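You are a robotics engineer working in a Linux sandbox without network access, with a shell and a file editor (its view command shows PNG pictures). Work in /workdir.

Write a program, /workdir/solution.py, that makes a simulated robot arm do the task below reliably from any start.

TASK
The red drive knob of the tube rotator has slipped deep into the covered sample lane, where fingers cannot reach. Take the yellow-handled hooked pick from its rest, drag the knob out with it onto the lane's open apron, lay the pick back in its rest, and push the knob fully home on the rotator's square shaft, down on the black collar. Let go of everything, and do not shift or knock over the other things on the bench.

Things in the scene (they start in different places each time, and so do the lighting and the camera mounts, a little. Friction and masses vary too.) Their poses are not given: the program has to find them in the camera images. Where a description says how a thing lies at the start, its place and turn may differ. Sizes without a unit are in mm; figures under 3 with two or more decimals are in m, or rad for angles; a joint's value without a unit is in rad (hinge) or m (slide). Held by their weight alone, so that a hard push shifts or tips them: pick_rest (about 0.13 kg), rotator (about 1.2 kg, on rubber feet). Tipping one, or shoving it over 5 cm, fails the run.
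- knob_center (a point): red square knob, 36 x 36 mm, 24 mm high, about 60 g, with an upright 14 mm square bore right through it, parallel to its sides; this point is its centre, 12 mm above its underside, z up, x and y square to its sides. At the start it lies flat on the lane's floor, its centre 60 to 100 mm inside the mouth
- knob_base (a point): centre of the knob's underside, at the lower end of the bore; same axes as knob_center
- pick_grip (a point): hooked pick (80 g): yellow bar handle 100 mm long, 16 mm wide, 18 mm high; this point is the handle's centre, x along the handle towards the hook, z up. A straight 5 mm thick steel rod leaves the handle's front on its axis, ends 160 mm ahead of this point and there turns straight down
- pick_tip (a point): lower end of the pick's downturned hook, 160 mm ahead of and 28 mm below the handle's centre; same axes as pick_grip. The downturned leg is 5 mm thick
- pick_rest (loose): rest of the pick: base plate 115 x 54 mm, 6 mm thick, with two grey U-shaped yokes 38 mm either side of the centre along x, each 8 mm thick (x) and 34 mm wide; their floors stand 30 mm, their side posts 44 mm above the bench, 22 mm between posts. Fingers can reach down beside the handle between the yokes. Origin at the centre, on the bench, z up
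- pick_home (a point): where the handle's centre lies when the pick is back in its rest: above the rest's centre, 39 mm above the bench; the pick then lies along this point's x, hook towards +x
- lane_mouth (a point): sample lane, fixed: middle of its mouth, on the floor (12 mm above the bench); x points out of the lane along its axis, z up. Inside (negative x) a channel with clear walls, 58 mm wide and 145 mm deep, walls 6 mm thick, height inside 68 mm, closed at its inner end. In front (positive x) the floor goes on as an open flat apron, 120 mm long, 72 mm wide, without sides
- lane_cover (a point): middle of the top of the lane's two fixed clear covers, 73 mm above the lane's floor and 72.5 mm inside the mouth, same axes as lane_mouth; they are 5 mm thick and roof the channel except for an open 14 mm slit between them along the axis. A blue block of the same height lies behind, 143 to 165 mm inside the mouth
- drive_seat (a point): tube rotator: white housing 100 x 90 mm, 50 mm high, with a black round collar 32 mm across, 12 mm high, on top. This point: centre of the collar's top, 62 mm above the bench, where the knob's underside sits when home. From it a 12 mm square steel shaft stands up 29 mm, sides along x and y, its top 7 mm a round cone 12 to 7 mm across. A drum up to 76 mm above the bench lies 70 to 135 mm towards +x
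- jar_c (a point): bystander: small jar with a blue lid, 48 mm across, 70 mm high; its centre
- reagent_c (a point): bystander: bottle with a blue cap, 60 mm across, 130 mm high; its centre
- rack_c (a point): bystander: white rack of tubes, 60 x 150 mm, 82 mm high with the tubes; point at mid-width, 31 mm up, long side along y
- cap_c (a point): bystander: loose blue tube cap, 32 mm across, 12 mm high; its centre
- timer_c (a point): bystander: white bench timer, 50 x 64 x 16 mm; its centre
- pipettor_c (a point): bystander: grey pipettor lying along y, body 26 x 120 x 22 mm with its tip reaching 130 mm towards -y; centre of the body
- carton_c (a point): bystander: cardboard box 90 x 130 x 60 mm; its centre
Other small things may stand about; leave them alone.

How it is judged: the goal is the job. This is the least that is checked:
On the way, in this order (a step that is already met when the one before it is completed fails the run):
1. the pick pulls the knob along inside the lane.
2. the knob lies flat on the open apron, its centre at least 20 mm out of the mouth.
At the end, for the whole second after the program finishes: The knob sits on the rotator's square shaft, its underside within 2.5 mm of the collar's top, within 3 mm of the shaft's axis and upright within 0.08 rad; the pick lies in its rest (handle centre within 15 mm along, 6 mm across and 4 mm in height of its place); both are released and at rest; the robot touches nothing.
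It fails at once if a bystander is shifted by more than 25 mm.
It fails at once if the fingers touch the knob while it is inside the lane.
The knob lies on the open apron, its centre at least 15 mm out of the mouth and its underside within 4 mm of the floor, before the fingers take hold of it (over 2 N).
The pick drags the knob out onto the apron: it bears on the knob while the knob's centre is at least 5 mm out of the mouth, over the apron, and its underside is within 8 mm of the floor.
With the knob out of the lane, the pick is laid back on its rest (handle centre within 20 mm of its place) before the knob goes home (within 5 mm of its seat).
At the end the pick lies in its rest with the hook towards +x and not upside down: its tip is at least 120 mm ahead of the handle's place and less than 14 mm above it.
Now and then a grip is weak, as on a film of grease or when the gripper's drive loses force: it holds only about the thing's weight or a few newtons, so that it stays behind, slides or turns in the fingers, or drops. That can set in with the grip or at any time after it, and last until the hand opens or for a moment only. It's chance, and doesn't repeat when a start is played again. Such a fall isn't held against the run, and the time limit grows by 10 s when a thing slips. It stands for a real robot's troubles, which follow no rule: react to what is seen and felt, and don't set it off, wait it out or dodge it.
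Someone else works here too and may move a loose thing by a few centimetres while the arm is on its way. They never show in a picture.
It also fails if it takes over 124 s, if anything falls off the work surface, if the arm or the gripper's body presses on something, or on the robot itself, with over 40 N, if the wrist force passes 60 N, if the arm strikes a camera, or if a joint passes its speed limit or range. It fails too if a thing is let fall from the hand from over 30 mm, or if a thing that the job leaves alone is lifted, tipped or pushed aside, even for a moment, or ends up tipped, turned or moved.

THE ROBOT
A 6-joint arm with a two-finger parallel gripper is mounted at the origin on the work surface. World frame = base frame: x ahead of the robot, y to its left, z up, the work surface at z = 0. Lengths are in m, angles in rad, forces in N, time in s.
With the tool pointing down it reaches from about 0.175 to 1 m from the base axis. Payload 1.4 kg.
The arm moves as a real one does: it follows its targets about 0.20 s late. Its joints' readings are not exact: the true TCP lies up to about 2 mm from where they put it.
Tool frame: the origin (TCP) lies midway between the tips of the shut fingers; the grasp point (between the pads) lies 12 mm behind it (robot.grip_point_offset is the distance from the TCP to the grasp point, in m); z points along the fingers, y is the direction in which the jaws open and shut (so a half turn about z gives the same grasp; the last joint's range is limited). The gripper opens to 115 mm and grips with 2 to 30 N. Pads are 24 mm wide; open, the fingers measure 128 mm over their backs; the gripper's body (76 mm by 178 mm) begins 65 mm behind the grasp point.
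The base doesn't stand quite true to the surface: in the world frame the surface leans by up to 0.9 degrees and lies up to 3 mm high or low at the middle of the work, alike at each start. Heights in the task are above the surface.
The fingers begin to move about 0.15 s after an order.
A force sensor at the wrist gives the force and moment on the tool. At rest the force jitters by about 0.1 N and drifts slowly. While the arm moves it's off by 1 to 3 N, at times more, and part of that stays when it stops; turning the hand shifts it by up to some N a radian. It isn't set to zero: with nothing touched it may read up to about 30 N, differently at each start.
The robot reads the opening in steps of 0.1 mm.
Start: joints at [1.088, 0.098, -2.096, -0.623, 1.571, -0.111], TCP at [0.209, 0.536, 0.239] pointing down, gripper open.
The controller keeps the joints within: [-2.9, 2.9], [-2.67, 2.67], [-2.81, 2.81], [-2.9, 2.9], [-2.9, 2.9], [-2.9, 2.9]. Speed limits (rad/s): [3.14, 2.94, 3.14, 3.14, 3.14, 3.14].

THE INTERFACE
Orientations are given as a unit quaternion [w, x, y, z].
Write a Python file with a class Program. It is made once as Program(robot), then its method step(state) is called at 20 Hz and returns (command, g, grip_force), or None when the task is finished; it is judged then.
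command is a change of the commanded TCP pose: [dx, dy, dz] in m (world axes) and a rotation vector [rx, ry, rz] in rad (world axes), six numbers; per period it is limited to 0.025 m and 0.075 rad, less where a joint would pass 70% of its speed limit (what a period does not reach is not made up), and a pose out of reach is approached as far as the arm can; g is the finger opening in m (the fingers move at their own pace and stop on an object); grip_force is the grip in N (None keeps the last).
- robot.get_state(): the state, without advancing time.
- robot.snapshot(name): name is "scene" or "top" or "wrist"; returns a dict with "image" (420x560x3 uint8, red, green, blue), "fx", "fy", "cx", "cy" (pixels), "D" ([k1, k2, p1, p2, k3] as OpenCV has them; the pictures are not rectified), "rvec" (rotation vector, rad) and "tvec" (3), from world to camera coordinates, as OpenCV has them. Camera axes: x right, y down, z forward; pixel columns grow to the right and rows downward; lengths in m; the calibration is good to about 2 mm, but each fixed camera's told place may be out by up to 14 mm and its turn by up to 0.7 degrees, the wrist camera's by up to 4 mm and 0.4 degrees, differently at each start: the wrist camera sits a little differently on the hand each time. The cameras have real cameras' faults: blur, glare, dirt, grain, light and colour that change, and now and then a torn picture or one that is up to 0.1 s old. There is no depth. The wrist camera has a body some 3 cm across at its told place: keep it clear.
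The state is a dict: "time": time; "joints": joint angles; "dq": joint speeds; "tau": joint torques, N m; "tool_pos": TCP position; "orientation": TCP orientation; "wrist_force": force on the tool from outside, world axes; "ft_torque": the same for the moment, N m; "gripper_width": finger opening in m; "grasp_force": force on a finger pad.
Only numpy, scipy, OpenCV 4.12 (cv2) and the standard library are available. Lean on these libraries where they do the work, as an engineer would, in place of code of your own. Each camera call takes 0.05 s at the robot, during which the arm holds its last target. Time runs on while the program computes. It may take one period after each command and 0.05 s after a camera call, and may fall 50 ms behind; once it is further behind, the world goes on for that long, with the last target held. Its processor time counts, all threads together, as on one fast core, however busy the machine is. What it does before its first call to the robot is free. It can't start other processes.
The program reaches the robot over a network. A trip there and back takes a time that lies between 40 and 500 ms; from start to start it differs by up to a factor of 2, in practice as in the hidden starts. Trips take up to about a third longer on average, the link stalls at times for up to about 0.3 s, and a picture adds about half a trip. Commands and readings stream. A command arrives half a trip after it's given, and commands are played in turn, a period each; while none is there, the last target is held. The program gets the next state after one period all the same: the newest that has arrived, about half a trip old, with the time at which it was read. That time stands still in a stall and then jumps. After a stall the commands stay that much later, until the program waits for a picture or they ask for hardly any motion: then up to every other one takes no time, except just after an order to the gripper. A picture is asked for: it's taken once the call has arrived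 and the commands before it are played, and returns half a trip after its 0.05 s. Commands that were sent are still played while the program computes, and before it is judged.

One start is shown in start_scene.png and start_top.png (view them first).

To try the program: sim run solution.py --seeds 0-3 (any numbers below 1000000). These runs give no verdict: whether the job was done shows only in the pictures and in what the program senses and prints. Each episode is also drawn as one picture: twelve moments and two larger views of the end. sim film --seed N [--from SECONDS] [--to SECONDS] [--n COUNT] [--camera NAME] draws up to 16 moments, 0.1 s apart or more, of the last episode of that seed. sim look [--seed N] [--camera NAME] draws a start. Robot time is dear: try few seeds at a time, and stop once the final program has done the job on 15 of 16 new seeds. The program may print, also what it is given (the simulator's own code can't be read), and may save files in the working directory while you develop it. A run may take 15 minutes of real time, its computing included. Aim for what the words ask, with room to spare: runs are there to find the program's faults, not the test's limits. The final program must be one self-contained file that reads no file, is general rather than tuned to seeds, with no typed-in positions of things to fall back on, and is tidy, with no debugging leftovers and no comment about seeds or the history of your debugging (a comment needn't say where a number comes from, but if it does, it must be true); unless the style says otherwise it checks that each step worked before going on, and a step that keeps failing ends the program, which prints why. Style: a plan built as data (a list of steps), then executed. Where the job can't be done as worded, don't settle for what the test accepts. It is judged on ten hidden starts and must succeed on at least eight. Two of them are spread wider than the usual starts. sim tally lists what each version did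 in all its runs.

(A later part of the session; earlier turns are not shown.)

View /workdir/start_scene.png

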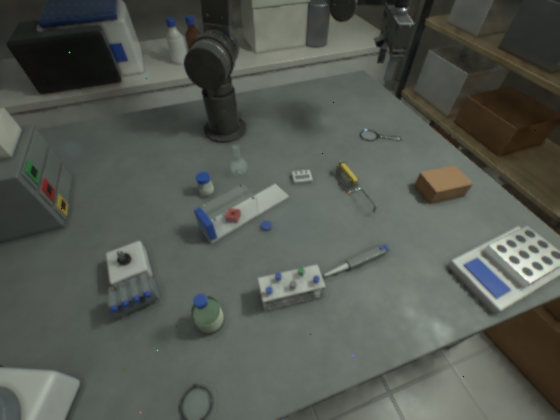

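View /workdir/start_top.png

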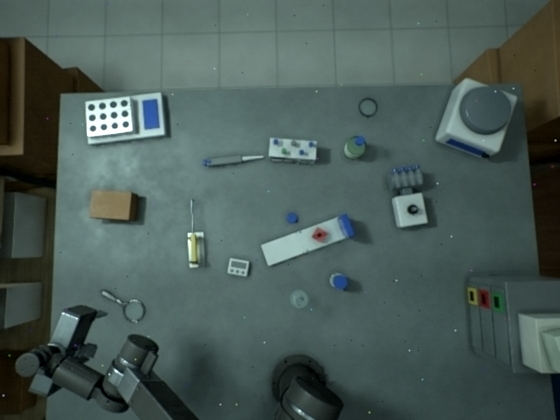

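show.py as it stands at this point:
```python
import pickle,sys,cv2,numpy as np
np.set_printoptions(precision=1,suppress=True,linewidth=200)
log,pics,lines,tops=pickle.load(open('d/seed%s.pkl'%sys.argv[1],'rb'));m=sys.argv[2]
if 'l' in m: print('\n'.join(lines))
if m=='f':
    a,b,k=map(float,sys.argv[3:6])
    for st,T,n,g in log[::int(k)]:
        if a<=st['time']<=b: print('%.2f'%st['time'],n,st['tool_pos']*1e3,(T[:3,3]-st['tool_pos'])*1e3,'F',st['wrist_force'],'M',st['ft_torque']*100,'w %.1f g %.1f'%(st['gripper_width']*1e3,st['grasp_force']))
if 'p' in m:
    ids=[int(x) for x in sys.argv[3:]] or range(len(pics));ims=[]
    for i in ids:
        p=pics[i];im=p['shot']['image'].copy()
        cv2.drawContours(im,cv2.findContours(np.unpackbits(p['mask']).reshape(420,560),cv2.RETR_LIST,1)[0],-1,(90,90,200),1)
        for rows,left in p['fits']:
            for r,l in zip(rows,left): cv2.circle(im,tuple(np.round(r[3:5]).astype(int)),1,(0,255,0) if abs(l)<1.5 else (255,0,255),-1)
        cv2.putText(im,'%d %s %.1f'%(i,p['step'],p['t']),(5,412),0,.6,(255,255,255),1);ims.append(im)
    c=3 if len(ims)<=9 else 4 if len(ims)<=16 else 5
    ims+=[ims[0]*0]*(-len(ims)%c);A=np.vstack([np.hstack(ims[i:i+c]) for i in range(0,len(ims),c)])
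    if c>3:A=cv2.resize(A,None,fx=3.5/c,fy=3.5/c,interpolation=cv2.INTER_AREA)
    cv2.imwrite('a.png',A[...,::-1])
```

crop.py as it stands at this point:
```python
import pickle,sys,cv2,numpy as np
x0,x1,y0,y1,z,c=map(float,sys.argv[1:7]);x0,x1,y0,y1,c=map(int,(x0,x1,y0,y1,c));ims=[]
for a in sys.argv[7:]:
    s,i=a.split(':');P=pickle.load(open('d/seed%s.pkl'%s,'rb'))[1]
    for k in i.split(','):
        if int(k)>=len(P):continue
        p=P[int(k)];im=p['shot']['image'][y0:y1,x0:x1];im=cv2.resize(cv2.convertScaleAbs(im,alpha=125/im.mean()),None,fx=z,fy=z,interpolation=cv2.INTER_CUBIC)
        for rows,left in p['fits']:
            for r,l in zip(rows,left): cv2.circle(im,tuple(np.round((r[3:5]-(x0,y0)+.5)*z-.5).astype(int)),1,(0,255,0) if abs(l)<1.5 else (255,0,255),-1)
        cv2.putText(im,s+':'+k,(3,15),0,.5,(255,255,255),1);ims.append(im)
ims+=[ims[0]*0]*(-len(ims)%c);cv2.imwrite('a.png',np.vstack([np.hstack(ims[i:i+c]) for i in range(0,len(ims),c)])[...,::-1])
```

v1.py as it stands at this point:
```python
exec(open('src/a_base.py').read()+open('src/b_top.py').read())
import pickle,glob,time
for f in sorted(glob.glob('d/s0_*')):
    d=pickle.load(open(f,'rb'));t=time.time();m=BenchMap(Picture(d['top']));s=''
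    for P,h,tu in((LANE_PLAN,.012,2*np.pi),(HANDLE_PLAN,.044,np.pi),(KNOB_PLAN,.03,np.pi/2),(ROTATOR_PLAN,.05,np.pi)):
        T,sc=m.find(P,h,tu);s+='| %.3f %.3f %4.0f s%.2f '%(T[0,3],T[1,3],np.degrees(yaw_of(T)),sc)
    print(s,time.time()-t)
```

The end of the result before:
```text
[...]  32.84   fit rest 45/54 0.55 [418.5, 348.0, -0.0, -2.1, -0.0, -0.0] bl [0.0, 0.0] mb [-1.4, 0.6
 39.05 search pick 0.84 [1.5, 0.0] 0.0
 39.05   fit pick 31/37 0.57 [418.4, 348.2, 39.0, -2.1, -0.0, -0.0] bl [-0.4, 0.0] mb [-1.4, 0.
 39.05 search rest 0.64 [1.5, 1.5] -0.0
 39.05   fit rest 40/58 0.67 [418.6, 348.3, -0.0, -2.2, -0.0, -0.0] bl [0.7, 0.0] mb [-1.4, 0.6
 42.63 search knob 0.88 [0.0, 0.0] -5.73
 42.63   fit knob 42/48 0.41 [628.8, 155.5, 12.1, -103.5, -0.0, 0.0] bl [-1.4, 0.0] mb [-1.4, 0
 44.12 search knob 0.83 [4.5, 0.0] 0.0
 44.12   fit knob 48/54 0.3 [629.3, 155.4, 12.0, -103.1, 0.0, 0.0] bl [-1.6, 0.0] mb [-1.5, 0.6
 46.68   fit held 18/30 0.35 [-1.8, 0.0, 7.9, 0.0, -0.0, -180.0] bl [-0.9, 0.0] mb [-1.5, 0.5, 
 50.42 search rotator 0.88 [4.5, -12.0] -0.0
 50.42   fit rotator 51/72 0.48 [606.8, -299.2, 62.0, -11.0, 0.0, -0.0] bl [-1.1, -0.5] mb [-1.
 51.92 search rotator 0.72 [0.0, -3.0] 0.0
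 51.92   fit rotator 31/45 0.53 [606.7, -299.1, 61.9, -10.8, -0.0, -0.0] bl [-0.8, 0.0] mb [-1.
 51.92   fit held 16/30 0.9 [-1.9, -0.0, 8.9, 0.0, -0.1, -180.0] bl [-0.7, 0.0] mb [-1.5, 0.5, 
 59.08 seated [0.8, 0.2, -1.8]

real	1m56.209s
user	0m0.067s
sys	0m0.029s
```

```bash
cd /workdir; cat > peaks.py <<'E'
import pickle,sys,numpy as np
for s in sys.argv[1:]:
    log=pickle.load(open('d/seed%s.pkl'%s,'rb'))[0];F=np.array([l[0]['wrist_force'] for l in log]);F-=np.median(F,0);n=np.linalg.norm(F,axis=1);o=''
    for name in dict.fromkeys(l[2] for l in log):
        i=max((k for k,l in enumerate(log) if l[2]==name),key=lambda k:n[k])
        if n[i]>6:o+=' | %s %.1f %s'%(name,log[i][0]['time'],F[i].round(0))
    print(s,o)
E
python3 peaks.py $(seq 5 12); python3 show.py 6 f 45 47 1; python3 show.py 8 f 35.8 38 2; python3 show.py 10 f 59 63 3; for s in 5 6 7 8 9 10 12; do python3 show.py $s l | grep ' fit ' | tail -1 | sed 's/.*mb//'; done; sim look --seed 11 --camera top;  python3 crop.py 150 400 0 380 1.25 6 5:2,3,4,6,10,11 8:2,12,14,10 9:14,15 10:14,15,17 7:17 12:3,6
```

View /workdir/a.png

```text
5  | take_pick 13.5 [-2. -1.  6.] | return_pick 38.1 [-1. -0.  7.] | seat_knob 60.5 [-4. -2.  9.]
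6  | return_pick 36.9 [-1. -1.  9.] | seat_knob 52.8 [-9.  6. 16.]
7 
8  | measure_lane 3.9 [ 3. -6. -1.] | return_pick 37.4 [-5. -3. 24.] | seat_knob 59.1 [-1.  2. 11.]
9  | take_pick 13.3 [-1. -1.  6.] | return_pick 37.2 [-1. -1.  6.] | take_knob 46.4 [-2.  1.  6.] | seat_knob 58.6 [-2.  2.  8.]
10  | take_pick 13.8 [-1. -0.  6.] | take_knob 49.9 [-2. -0.  6.] | seat_knob 62.8 [-8.  9. 20.]
11 
12  | return_pick 36.8 [-3. -2. 15.] | seat_knob 59.4 [-2.  3.  9.]
45.01 take_knob [495.  -16.1  16.8] [-0.1  0.7  0.3] F [-3.1  6.2  1. ] M [ 16.3  12.3 -18.7] w 51.6 g 0.0
45.06 take_knob [495.  -16.2  16.9] [-0.1  0.8  0.2] F [-2.9  6.   0.9] M [ 15.5  11.9 -20. ] w 43.9 g 0.0
45.11 take_knob [495.  -16.2  16.9] [-0.2  0.8  0.2] F [-3.5  5.   1. ] M [  6.6  14.7 -19.5] w 36.2 g 7.1
45.16 take_knob [495.  -16.1  16.9] [-0.2  0.7  0.2] F [-2.9  6.2  0.7] M [ 16.8  10.6 -20.2] w 36.0 g 30.0
45.21 take_knob [495.  -16.1  16.9] [-0.2  0.7  0.2] F [-2.8  6.2  0.6] M [ 15.8  10.5 -19.5] w 36.0 g 30.0
45.26 take_knob [495.  -16.1  16.9] [-0.2  0.7  1.5] F [-2.9  6.1  0.8] M [ 16.6  10.2 -20.2] w 36.0 g 30.0
45.27 take_knob [495.  -16.1  16.9] [-0.2  0.7  5.2] F [-2.8  6.   0.6] M [ 17.3   9.4 -21.3] w 36.0 g 30.0
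45.33 take_knob [495.  -16.1  16.9] [-0.2  0.6 10.2] F [-2.9  6.1  0.4] M [ 17.4  12.3 -20.8] w 35.9 g 7.1
45.42 take_knob [495.1 -16.1  16.9] [-0.3  0.6 15.2] F [-3.1  6.1  1.1] M [ 16.5  15.5 -19.9] w 36.0 g 2.7
45.47 take_knob [495.1 -16.1  16.8] [-0.3  0.6 18.9] F [-2.9  6.   1.1] M [ 14.6  12.  -20.5] w 36.0 g 2.6
45.50 take_knob [495.  -16.1  16.8] [-0.3  0.6 20.3] F [-2.6  6.3  1.3] M [ 18.8   8.7 -20.4] w 36.0 g 2.6
45.51 take_knob [495.  -16.1  16.8] [-0.3  0.6 20.3] F [-2.6  6.3  1.2] M [ 17.9   7.5 -20.5] w 36.0 g 2.6
45.56 take_knob [495.  -16.1  16.7] [-0.3  0.6 20.4] F [-2.6  6.3  1.3] M [ 17.8   5.8 -20.8] w 36.0 g 2.6
45.66 take_knob [494.8 -16.1  16.8] [-0.   0.5 20.3] F [-2.8  6.6  0.4] M [ 17.4   8.3 -20.3] w 36.0 g 2.6
45.71 take_knob [494.4 -16.   17.7] [ 0.3  0.5 19.4] F [-2.8  7.2  0.6] M [ 17.1   9.4 -20.7] w 36.0 g 2.6
45.76 take_knob [494.3 -16.   20.1] [ 0.5  0.4 16.9] F [-3.1  6.9  0.4] M [ 17.1   7.5 -21.6] w 36.0 g 2.6
45.81 take_knob [494.4 -16.   24. ] [ 0.4  0.5 13.1] F [-3.9  6.   1.4] M [ 13.   14.3 -20.4] w 36.0 g 2.6
45.84 take_knob [494.7 -16.1  27. ] [ 0.1  0.5 10. ] F [-3.6  6.6  0.6] M [ 15.5  14.1 -19.8] w 36.0 g 2.6
45.92 take_knob [495.6 -16.2  33.3] [-0.9  0.7  3.7] F [-2.5  6.4  0.9] M [ 16.4  13.1 -20.8] w 35.9 g 2.6
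45.97 seat_knob [496.2 -16.3  36. ] [-0.  -0.1  2.9] F [-3.1  6.6  0.5] M [ 16.3  10.6 -20.6] w 35.5 g 2.4
46.39 seat_knob [496.1 -16.4  37.5] [-0.  -0.   5.5] F [-3.1  6.3  8.5] M [ 13.3   7.7 -21.2] w 0.5 g 3.8
46.43 seat_knob [496.1 -16.4  37.5] [-0.1 -0.1 12.1] F [-3.2  6.2  8.5] M [ 12.4   8.2 -20.7] w 0.5 g 3.8
46.48 seat_knob [496.1 -16.4  37.5] [-0.1 -0.2 20.8] F [-3.1  6.2  8.6] M [ 12.5   6.7 -21.7] w 0.5 g 3.8
46.53 seat_knob [496.1 -16.4  37.5] [-0.1 -0.3 31.3] F [-3.1  6.3  8.5] M [ 11.8   5.5 -20.1] w 0.5 g 3.8
46.58 seat_knob [496.1 -16.4  37.5] [-0.2 -0.3 43. ] F [-3.1  6.2  8.6] M [ 11.6   7.  -21.4] w 0.5 g 3.8
46.63 seat_knob [496.1 -16.4  37.5] [-0.2 -0.5 55.3] F [-3.1  6.2  8.6] M [ 12.6   7.3 -21.1] w 0.5 g 3.9
46.67 seat_knob [496.1 -16.4  37.5] [-0.3 -0.6 67.6] F [-3.   6.1  9.3] M [  9.4   3.2 -21. ] w 0.5 g 4.2
46.73 seat_knob [495.8 -16.4  37.6] [-0.  -0.7 79.2] F [-2.9  6.3  6.4] M [ 13.1   3.2 -20.2] w 0.5 g 2.9
46.77 seat_knob [494.7 -16.2  37.8] [ 1.1 -1.  89.5] F [-3.3  5.7  0.1] M [ 16.5  10.3 -19.6] w 0.5 g 0.0
46.83 seat_knob [493.1 -16.   39.9] [ 2.6 -1.2 96.2] F [-2.6  6.1 -0.1] M [ 16.8  13.7 -21.5] w 0.5 g 0.0
46.87 seat_knob [492.6 -16.   42.7] [ 3.1 -1.3 99.9] F [-1.   5.7 -0.7] M [ 14.3  10.6 -19. ] w 0.4 g 0.0
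46.92 seat_knob [492.3 -16.   48.9] [ 3.4 -1.3 97.8] F [-1.6  5.7 -2.1] M [ 16.8  11.8 -21.8] w 0.4 g 0.0
46.98 seat_knob [492.4 -16.1  58.9] [ 3.3 -1.2 89.2] F [-2.4  5.1  0.4] M [ 14.9  11.2 -20.2] w 0.4 g 0.0
35.88 return_pick [368.6 371.   38.5] [ 0.3  0.2 -4.9] F [-0.6  1.9  3.8] M [11.8 33.  -1.3] w 15.8 g 30.0
35.98 return_pick [368.5 371.   38.2] [ 0.3  0.2 -6.1] F [-0.2  2.   3.5] M [11.3 31.8 -0.9] w 15.8 g 30.0
36.05 return_pick [368.4 370.8  37.4] [ 0.5  0.4 -6.7] F [-0.7  1.9  3.8] M [12.4 32.5  0.1] w 15.8 g 30.0
36.17 return_pick [368.1 370.5  35.3] [ 0.8  0.7 -6.1] F [-0.7  1.8  3.5] M [12.3 32.6 -1.9] w 15.8 g 30.0
36.27 return_pick [368.3 370.7  34. ] [ 0.6  0.6 -6.3] F [-0.7  1.9  4.2] M [12.7 31.7 -0.9] w 15.8 g 30.0
36.35 return_pick [368.4 370.8  32.9] [ 0.5  0.4 -6.6] F [-0.4  2.5  4. ] M [11.7 30.9 -1.9] w 15.8 g 30.0
36.44 return_pick [368.5 370.9  31.6] [ 0.4  0.3 -6.9] F [-1.   1.6  3.6] M [12.1 32.2  0.2] w 15.8 g 30.0
36.57 return_pick [368.6 370.9  29.9] [ 0.4  0.3 -6.6] F [-0.9  1.9  3.6] M [12.6 32.  -0.9] w 15.8 g 30.0
36.65 return_pick [368.6 370.9  28.6] [ 0.3  0.3 -6.9] F [-1.   1.7  3.8] M [10.4 32.1 -0.1] w 15.8 g 30.0
36.77 return_pick [368.6 371.   26.8] [ 0.3  0.2 -6.5] F [-0.4  1.6  3.8] M [11.7 32.3 -2. ] w 15.8 g 30.0
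36.87 return_pick [368.6 371.   25.5] [ 0.3  0.2 -5.9] F [-1.1  1.9  4. ] M [11.4 32.4 -0.1] w 15.8 g 30.0
36.97 return_pick [368.6 371.   24. ] [ 0.3  0.2 -4.4] F [-0.7  1.7  4.1] M [12.6 33.3  0.1] w 15.8 g 30.0
37.05 return_pick [369.3 371.4  23.8] [0. 0. 0.] F [-1.9  1.  11.9] M [-12.5  -5.7  -8.3] w 15.8 g 30.0
37.15 return_pick [370.2 372.1  23.8] [-1.  -0.7  0. ] F [-2.8  0.2 18.2] M [-32.7 -25.9 -13.2] w 15.8 g 30.0
37.27 return_pick [371.3 372.8  23.8] [-2.  -1.4  0. ] F [-4.2 -0.7 25.4] M [-55.  -48.  -17.9] w 15.8 g 30.0
37.37 return_pick [371.9 373.3  23.8] [-2.6 -1.9  0. ] F [-4.7 -0.8 28. ] M [-66.1 -57.6 -20.9] w 15.8 g 30.0
37.47 return_pick [372.  373.4  23.8] [-2.7 -2.  -0. ] F [-3.3 -0.6 25.3] M [-56.5 -56.  -17.7] w 15.8 g 30.0
37.58 return_pick [371.4 373.3  23.6] [-2.2 -1.9  0.2] F [-0.9  3.   5. ] M [15.1 23.6  1.7] w 16.5 g 0.0
37.65 return_pick [369.8 372.   22. ] [-0.5 -0.5  1.8] F [-1.4  1.9  4. ] M [ 7.6 29.1 -2.7] w 24.4 g 0.0
37.74 return_pick [369.1 371.2  21.9] [0.2 0.2 1.9] F [-0.9  2.3  4.1] M [10.5 28.4 -1.1] w 38.2 g 0.0
37.83 return_pick [368.9 371.   22. ] [0.3 0.4 2.5] F [-1.   2.2  4.2] M [10.5 26.6 -1.1] w 43.9 g 0.0
37.97 return_pick [369.1 371.1  22.4] [0.2 0.3 6.9] F [-0.9  2.3  4.3] M [10.6 25.8 -0.9] w 45.0 g 0.0
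59.17 seat_knob [ 372.7 -283.9   81.1] [-0.   0.7 -0.9] F [ 3.  10.3  5.1] M [-14.5  25.8 -37.7] w 35.9 g 29.9
59.32 seat_knob [ 372.7 -283.9   80.8] [ 0.   0.7 -2.4] F [ 3.  10.4  5.1] M [-15.   24.3 -38.8] w 35.9 g 29.9
59.46 seat_knob [ 372.7 -283.9   80.8] [-0.   0.8 -4.2] F [ 2.9 10.4  5.3] M [-15.2  22.9 -38.2] w 35.9 g 29.9
59.55 seat_knob [ 372.8 -284.    80.8] [-0.   0.8 -6. ] F [ 3.  10.5  5.3] M [-14.   26.  -38.1] w 35.9 g 29.9
59.73 seat_knob [ 372.9 -284.    79.9] [-0.1  0.9 -6.9] F [ 3.2 10.3  5.5] M [-14.5  25.4 -37.8] w 35.9 g 29.9
59.88 seat_knob [ 372.7 -283.9   77.8] [ 0.1  0.8 -6.6] F [ 3.1 10.   5.3] M [-14.2  25.1 -38.2] w 35.9 g 29.9
60.01 seat_knob [ 372.7 -283.8   76.5] [ 0.1  0.8 -7. ] F [ 3.  10.4  5.4] M [-14.3  25.8 -37.4] w 35.9 g 29.9
60.22 seat_knob [ 372.8 -283.9   74.3] [ 0.   0.8 -6.6] F [ 2.9 10.4  5.7] M [-14.8  25.8 -37.4] w 35.9 g 29.9
60.38 seat_knob [ 372.8 -283.8   72.4] [ 0.   0.8 -6.5] F [ 3.1 10.4  5.4] M [-14.   24.7 -38.5] w 35.9 g 29.9
60.52 seat_knob [ 372.8 -283.8   70.7] [ 0.   0.8 -5.3] F [ 2.8 10.9  5.6] M [-13.8  25.4 -38. ] w 35.9 g 29.9
60.67 seat_knob [ 372.8 -283.8   68.9] [-0.   0.8 -3.6] F [ 3.  10.8  5.6] M [-14.1  26.1 -39. ] w 35.9 g 29.9
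60.83 seat_knob [ 372.8 -283.8   67.1] [-0.   0.8 -1.8] F [ 2.6 10.6  5. ] M [-15.7  26.6 -38.8] w 35.9 g 29.9
60.96 seat_knob [ 372.8 -283.7   65.6] [ 0.   0.7 -0.5] F [ 2.8 10.6  5.7] M [-14.4  26.  -37.8] w 35.9 g 29.9
61.10 seat_knob [ 372.7 -283.6   64.8] [ 0.1  0.6 -0.1] F [ 3.1 10.2  5.4] M [-13.9  25.2 -37.9] w 35.9 g 29.9
61.27 seat_knob [ 372.8 -283.7   64.8] [-0.   0.7 -0.5] F [ 3.2 10.2  5.4] M [-14.   25.4 -39.2] w 35.9 g 29.9
61.40 seat_knob [ 372.8 -283.7   64.9] [-0.   0.8 -0.9] F [ 3.  10.4  5.3] M [-12.6  27.1 -39.3] w 35.9 g 29.9
61.56 seat_knob [ 372.9 -283.8   64.7] [-0.1  0.8 -1.1] F [ 2.9 10.5  5.3] M [-11.8  26.  -38.2] w 35.9 g 29.9
61.70 seat_knob [ 372.8 -283.8   64.3] [-0.   0.8 -1.1] F [ 2.4 10.3  6.4] M [ -8.8  30.3 -37.5] w 35.9 g 29.9
61.88 seat_knob [ 373.  -283.9   64.2] [-0.1  0.   0. ] F [ 0.7 13.1 12.4] M [ 31.3  71.7 -38.9] w 35.9 g 29.9
62.02 seat_knob [ 373.2 -284.    64.1] [-0.2  0.1  0.1] F [-1.5 15.3 17. ] M [ 69.1 111.1 -39.1] w 35.9 g 29.9
62.16 seat_knob [ 373.3 -284.    64.1] [-0.3  0.1  0.1] F [-2.9 17.1 21.1] M [ 94.9 139.1 -37.7] w 35.9 g 29.9
62.31 seat_knob [ 373.4 -284.1   64. ] [-0.5  0.2  0.2] F [-4.9 19.2 25.3] M [129.9 176.3 -38.6] w 35.9 g 29.9
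62.47 seat_knob [ 373.4 -284.1   64. ] [-0.5  0.2  0.2] F [-5.  19.3 25.2] M [130.2 174.9 -38.1] w 35.9 g 29.9
62.62 seat_knob [ 373.4 -284.1   64. ] [-0.5  0.2  0.2] F [-4.8 19.2 25.6] M [129.4 173.7 -39.2] w 35.9 g 29.9
62.76 seat_knob [ 373.4 -284.    64. ] [-0.5  0.2  0.2] F [-4.9 19.1 25.9] M [128.2 173.6 -38.1] w 35.9 g 29.9
62.87 seat_knob [ 373.1 -283.7   63.5] [-0.1 -0.2  0.7] F [ 3.5 10.2  5.9] M [-14.7  26.2 -38.4] w 40.2 g 0.0
 [-2.3, 1.4, 1.7, -5.2, 1.1, 2.5, -2.9, 5.9, -5.1]
 [-2.4, -0.8, 5.0, -1.7, 0.4, 1.1, -2.0, 10.3, -3.4]
 [-0.1, -0.8, 3.1, 0.1, -0.2, 1.7, -2.8, 6.9, -4.0]
 [0.1, -0.5, 3.2, -0.7, -0.9, 1.1, -3.5, 5.6, -10.8]
 [-2.7, 0.6, 3.5, -2.0, -0.7, 1.4, -1.4, 5.5, -9.1]
 [1.0, -0.6, 0.5, 0.3, 3.0, 2.5, -3.3, 13.4, -4.5]
 [-1.5, 0.5, 4.9, -1.3, 4.7, 5.6, -3.0, 7.5, -11.2]
picture: /workdir/pics/look_1.png
```

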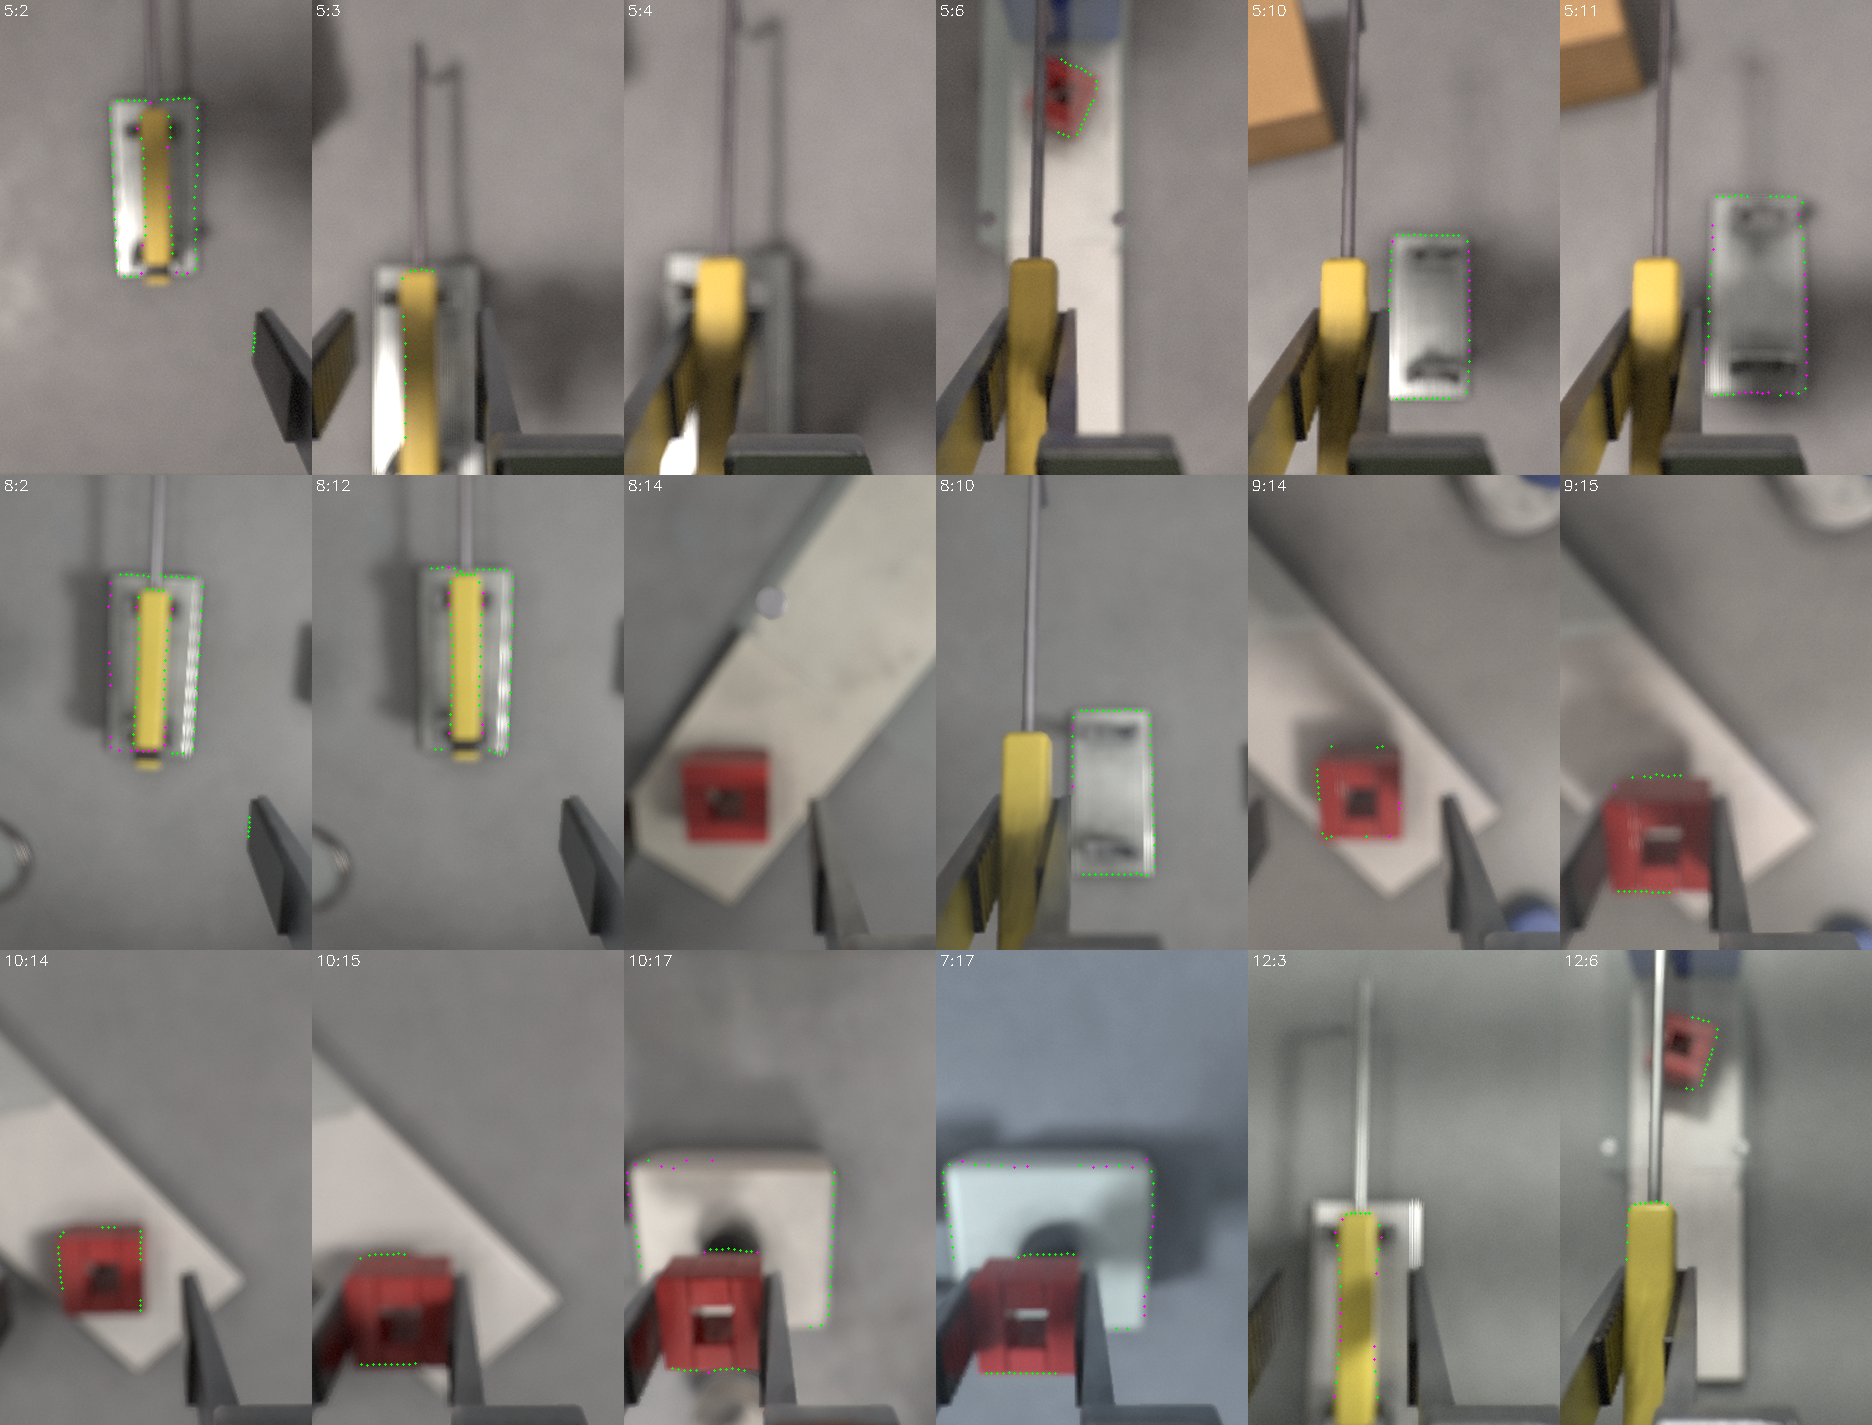

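```bash
cd /workdir; mkdir -p looks; for s in $(seq 8 47); do f=$(sim look --seed $s --camera top | awk '{print $2}'); cp $f looks/top$s.png; done; python3 -c "
import cv2;print(cv2.imread('looks/top11.png').shape)"
cat > src/b_top.py <<'E'


# ---------------------------------------------------------------- rough places from a wide view

def patch(layer, inside, *around):
    """A rectangle (x0, x1, y0, y1 in mm) that stands out in a layer from the rectangles around it."""
    return layer, inside, around


def band(layer, x0, x1, half_width, gap, flank):
    """A patch along x that stands out from a flank on either side."""
    near, far = half_width + gap, half_width + gap + flank
    return patch(layer, (x0, x1, -half_width, half_width), (x0, x1, near, far), (x0, x1, -far, -near))


LANE_PATCHES = [band("white", 5, 115, 30, 10, 12), band("white", -50, 5, 26, 30, 12),
                patch("white", (100, 117, -30, 30), (124, 138, -30, 30)),
                patch("red", (-115, -45, -18, 18), (0, 100, -18, 18)),
                patch("blue", (-168, -146, -30, 30), (-110, -60, -30, 30))]
HANDLE_PATCHES = [band("yellow", x, x + 24, 6, 9, 9) for x in (-48, -24, 0, 24)]
KNOB_PATCHES = [patch("red", (-12, 12, -12, 12), side) for side in
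                ((27, 39, -15, 15), (-39, -27, -15, 15), (-15, 15, 27, 39), (-15, 15, -39, -27))]
ROTATOR_PATCHES = [patch("white", (-42, 42, 24 * s, 42 * s), (-42, 42, 48 * s, 66 * s)) for s in (-1, 1)]
ROTATOR_PATCHES += [patch("white", (28 * s, 47 * s, -38, 38), (53 * s, 71 * s, -38, 38)) for s in (-1, 1)]
ROTATOR_PATCHES += [patch("white", (-40, 40, -38, 38), (-12, 12, -12, 12))] * 2


class BenchMap:
    """A picture as brightness and colour contrast to the bench, searched for patterns of patches."""

    CELL = 3 * MM

    def __init__(self, picture):
        self.picture = picture
        image = cv2.medianBlur(picture.image, 3)
        small = cv2.medianBlur(cv2.resize(image, None, fx=0.25, fy=0.25, interpolation=cv2.INTER_AREA), 25)
        bench = cv2.resize(small, image.shape[1::-1])
        r, g, b = cv2.split(np.log((image + np.float32(8)) / (bench + np.float32(8))))
        self.layers = {
            "white": np.clip(np.minimum(np.minimum(r, g), b), -0.5, 0.5),
            "red": np.clip(r - g - np.abs(g - b), 0, 0.4),
            "yellow": np.clip(g - b - np.maximum(np.abs(r - g) - 0.2, 0) * 2, 0, 0.4),
            "blue": np.clip(b - np.maximum(r, g), 0, 0.4),
        }

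    def find(self, patches, height, symmetry=1, centre=(0.45, 0.0), radius=0.62):
        """Pose at the given height where the geometric mean of the patches' contrasts is highest, and that mean."""
        pad = int(max(np.abs([inside, *around]).max() for _, inside, around in patches) * MM / self.CELL) + 2
        n = int(radius / self.CELL)
        axis = np.arange(-n - pad, n + pad + 1) * self.CELL
        grid = np.stack(np.broadcast_arrays(axis[None] + centre[0], axis[:, None] + centre[1], height), -1)
        pixels = np.float32(self.picture.project(grid))
        plans = {layer: cv2.remap(self.layers[layer], pixels, None, cv2.INTER_LINEAR) for layer, _, _ in patches}

        def mean(plan, rectangle):
            (x0, x1), (y0, y1) = np.sort(np.rint(np.reshape(rectangle, (2, 2)) * MM / self.CELL).astype(int))
            means = cv2.blur(plan, (x1 - x0 + 1, y1 - y0 + 1), anchor=(0, 0))
            return means[pad + y0:, pad + x0:][:2 * n + 1, :2 * n + 1]

        best = (-1.0, None)
        for yaw in np.radians(np.arange(-180 / symmetry, 180 / symmetry, 6)):
            spin = cv2.getRotationMatrix2D((n + pad, n + pad), np.degrees(yaw), 1)
            turned = {layer: cv2.warpAffine(plan, spin, plan.shape) for layer, plan in plans.items()}
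            product = np.float32(1)
            for layer, inside, around in patches:
                contrast = mean(turned[layer], inside) - np.max([mean(turned[layer], r) for r in around], 0)
                product = product * np.maximum(contrast, 0)
            _, score, _, (i, j) = cv2.minMaxLoc(product)
            if score > best[0]:
                best = (score, flat(*centre, height, yaw) @ flat((i - n) * self.CELL, (j - n) * self.CELL, 0))
        return best[1], best[0] ** (1 / len(patches))
E
cat > v1.py <<'E'
exec(open('src/a_base.py').read()+open('src/b_top.py').read())
import pickle,glob,time
D=[pickle.load(open(f,'rb')) for f in sorted(glob.glob('d/s0_*'))]
shots=[d['top'] for d in D]+[dict(D[0]['top'],image=cv2.resize(cv2.imread('looks/top%d.png'%s),(560,420),interpolation=cv2.INTER_AREA)[...,::-1].copy()) for s in range(8,48)]+[d['scene'] for d in D]
ims=[]
for k,sh in enumerate(shots):
    t=time.time();p=Picture(sh);m=BenchMap(p);s='';im=sh['image'].copy()
    for P,h,tu,c in((LANE_PATCHES,.012,1,(255,0,0)),(HANDLE_PATCHES,.044,2,(255,0,255)),(ROTATOR_PATCHES,.05,2,(0,255,0))):
        T,sc=m.find(P,h,tu);s+='| %.3f %6.3f %4.0f s%.2f '%(T[0,3],T[1,3],np.degrees(yaw_of(T)),sc)
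        a,b=np.int32(p.project(apply(T,[[0,0,0],[.08,0,0]])));cv2.arrowedLine(im,tuple(a),tuple(b),c,2)
    print(k,s,'%.2f'%(time.time()-t));ims.append(cv2.resize(im[110:330,90:500],None,fx=.66,fy=.66,interpolation=cv2.INTER_AREA))
cv2.imwrite('a.png',np.vstack([np.hstack(ims[i:i+7]) for i in range(0,56,7)])[...,::-1])
E
python3 v1.py
```

View /workdir/a.png

```text
(420, 560, 3)
0 | 0.448 -0.009   96 s0.30 | 0.429  0.240    0 s0.29 | 0.554 -0.358   -6 s0.62  1.22
1 | 0.471  0.026  114 s0.34 | 0.423  0.219    0 s0.26 | 0.517 -0.279   -6 s0.66  1.25
2 | 0.447 -0.189   78 s0.40 | 0.395  0.286  -18 s0.29 | 0.607 -0.358  -12 s0.65  1.33
3 | 0.489 -0.177   78 s0.34 | 0.415  0.364  -24 s0.24 | 0.495 -0.477    0 s0.60  1.20
4 | 0.539  0.030   78 s0.33 | 0.453  0.321    0 s0.25 | 0.507 -0.264    0 s0.51  1.16
5 | 0.492 -0.090   90 s0.33 | 0.426  0.403   12 s0.29 | 0.501 -0.378    0 s0.56  1.22
6 | 0.612 -0.048   90 s0.33 | 0.389  0.433  -12 s0.15 | 0.529 -0.464  -18 s0.61  1.25
7 | 0.455  0.078   84 s0.36 | 0.416  0.418  -12 s0.23 | 0.605 -0.312   18 s0.62  1.36
8 | 0.482 -0.021  102 s0.29 | 0.331  0.409  -12 s0.24 | 0.384 -0.402    6 s0.59  1.35
9 | 0.440 -0.095  108 s0.25 | 0.414  0.384  -18 s0.20 | 0.526 -0.386   12 s0.52  1.25
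10 | 0.564  0.018   84 s0.36 | 0.468  0.346  -12 s0.26 | 0.375 -0.255   12 s0.58  1.27
11 | 0.807  0.530   -6 s0.06 | 0.447  0.252    0 s0.11 | 0.582 -0.375    0 s0.17  1.24
12 | 0.603  0.108   84 s0.37 | 0.390  0.372    0 s0.27 | 0.593 -0.277   -6 s0.58  1.15
13 | 0.534  0.087   90 s0.32 | 0.479  0.270   12 s0.17 | 0.621 -0.291    0 s0.53  1.20
14 | 0.691 -0.004  108 s0.29 | 0.435  0.371  -18 s0.29 | 0.608 -0.252   -6 s0.60  1.35
15 | 0.496 -0.086   78 s0.37 | 0.409  0.350   12 s0.26 | 0.481 -0.454   18 s0.66  1.30
16 | 0.554 -0.071   96 s0.34 | 0.354  0.400    6 s0.23 | 0.456 -0.483    0 s0.56  1.18
17 | 0.531 -0.060   90 s0.32 | 0.369  0.252    0 s0.28 | 0.455 -0.495  -12 s0.57  1.21
18 | 0.432 -0.156   78 s0.26 | 0.407  0.267    6 s0.26 | 0.591 -0.342    0 s0.46  1.21
19 | 0.405  0.019   78 s0.38 | 0.470  0.306   -6 s0.28 | 0.505 -0.471   18 s0.59  1.12
20 | 0.489  0.061   96 s0.29 | 0.409  0.383  -12 s0.24 | 0.455 -0.495  -12 s0.62  1.24
21 | 0.637 -0.002   84 s0.31 | 0.362  0.292    6 s0.30 | 0.501 -0.309    0 s0.64  1.22
22 | 0.449 -0.141  102 s0.30 | 0.394  0.381  -18 s0.29 | 0.500 -0.425   18 s0.56  1.32
23 | 0.665 -0.020   84 s0.32 | 0.457  0.298   -6 s0.28 | 0.592 -0.347    6 s0.62  1.21
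24 | 0.425 -0.021   96 s0.40 | 0.446  0.311   -6 s0.28 | 0.379 -0.350  -12 s0.66  1.15
25 | 0.456 -0.054   90 s0.35 | 0.387  0.241   18 s0.26 | 0.624 -0.285    0 s0.60  1.10
26 | 0.470 -0.079  102 s0.38 | 0.412  0.444   -6 s0.26 | 0.597 -0.375   18 s0.54  1.05
27 | 0.543 -0.165   90 s0.32 | 1.062 -0.591  -90 s0.27 | 0.498 -0.453    0 s0.68  1.14
28 | 0.605 -0.064   78 s0.37 | 0.377  0.371   12 s0.26 | 0.494 -0.301  -18 s0.69  1.17
29 | 0.399 -0.123   90 s0.35 | 0.365  0.323    6 s0.27 | 0.474 -0.462   18 s0.67  1.25
30 | 0.440 -0.070  102 s0.35 | 0.418  0.280    6 s0.30 | 0.477 -0.335   18 s0.60  1.40
31 | 0.601 -0.029   96 s0.35 | 0.431  0.350   18 s0.29 | 0.458 -0.412   12 s0.60  1.44
32 | 0.603  0.036   90 s0.24 | 0.447  0.336    0 s0.19 | 0.497 -0.331   -6 s0.55  1.47
33 | 0.522  0.030   90 s0.38 | 0.432  0.284  -24 s0.30 | 0.543 -0.402    0 s0.62  1.45
34 | 0.445  0.097  102 s0.40 | 0.392  0.350    6 s0.24 | 0.432 -0.347   12 s0.66  1.34
35 | 0.469  0.045  114 s0.34 | 0.387  0.495  -12 s0.29 | 0.533 -0.376  -12 s0.63  1.22
36 | 0.465 -0.102   90 s0.38 | 0.358  0.275   -6 s0.29 | 0.571 -0.339   12 s0.69  1.16
37 | 0.613 -0.026  108 s0.30 | 0.385  0.250    6 s0.23 | 0.513 -0.375   -6 s0.57  1.21
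38 | 0.544 -0.198  102 s0.28 | 0.505  0.295  -18 s0.25 | 0.415 -0.501   12 s0.70  1.15
39 | 0.480  0.075   90 s0.24 | 0.445  0.310    6 s0.30 | 0.437 -0.365  -12 s0.66  1.16
40 | 0.640  0.061   84 s0.35 | 0.399  0.338  -18 s0.26 | 0.359 -0.434   -6 s0.60  1.13
41 | 0.658 -0.134  108 s0.23 | 0.406  0.353   12 s0.29 | 0.457 -0.373  -12 s0.60  1.19
42 | 0.557 -0.026  102 s0.31 | 0.361  0.288   12 s0.27 | 0.549 -0.366    0 s0.61  1.17
43 | 0.523 -0.058  108 s0.33 | 0.415  0.292   18 s0.29 | 0.393 -0.342    0 s0.68  1.12
44 | 0.560 -0.086  114 s0.34 | 0.393  0.320   -6 s0.27 | 0.543 -0.354   -6 s0.62  1.13
45 | 0.549 -0.129  108 s0.26 | 0.392  0.285   12 s0.28 | 0.546 -0.441  -12 s0.61  1.12
46 | 0.580  0.022  102 s0.28 | 0.447  0.342    0 s0.24 | 0.390 -0.339    0 s0.64  1.14
47 | 0.525  0.080   84 s0.35 | 0.408  0.301   12 s0.29 | 0.575 -0.363   -6 s0.67  1.18
48 | 0.447  0.003   96 s0.25 | 0.435  0.246    0 s0.33 | 0.556 -0.343   -6 s0.41  1.17
49 | 0.484  0.011  108 s0.19 | 0.441  0.198    0 s0.32 | 0.539 -0.299   -6 s0.50  1.14
50 | 0.430 -0.180   78 s0.38 | 0.386  0.289  -18 s0.35 | 0.595 -0.347   -6 s0.50  1.10
51 | 0.464 -0.178   78 s0.27 | 0.386  0.373  -24 s0.30 | 0.474 -0.483    0 s0.43  1.19
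52 | 0.533  0.031   78 s0.23 | 0.436  0.327   -6 s0.33 | 0.506 -0.275    6 s0.37  1.16
53 | 0.495 -0.084   90 s0.18 | 0.430  0.413   12 s0.27 | 0.507 -0.372    0 s0.36  1.12
54 | 0.604 -0.052   84 s0.31 | 0.379  0.432  -12 s0.30 | 0.539 -0.476  -12 s0.44  1.11
55 | 0.439  0.094   78 s0.31 | 0.411  0.435  -12 s0.32 | 0.594 -0.307   18 s0.41  1.09
```

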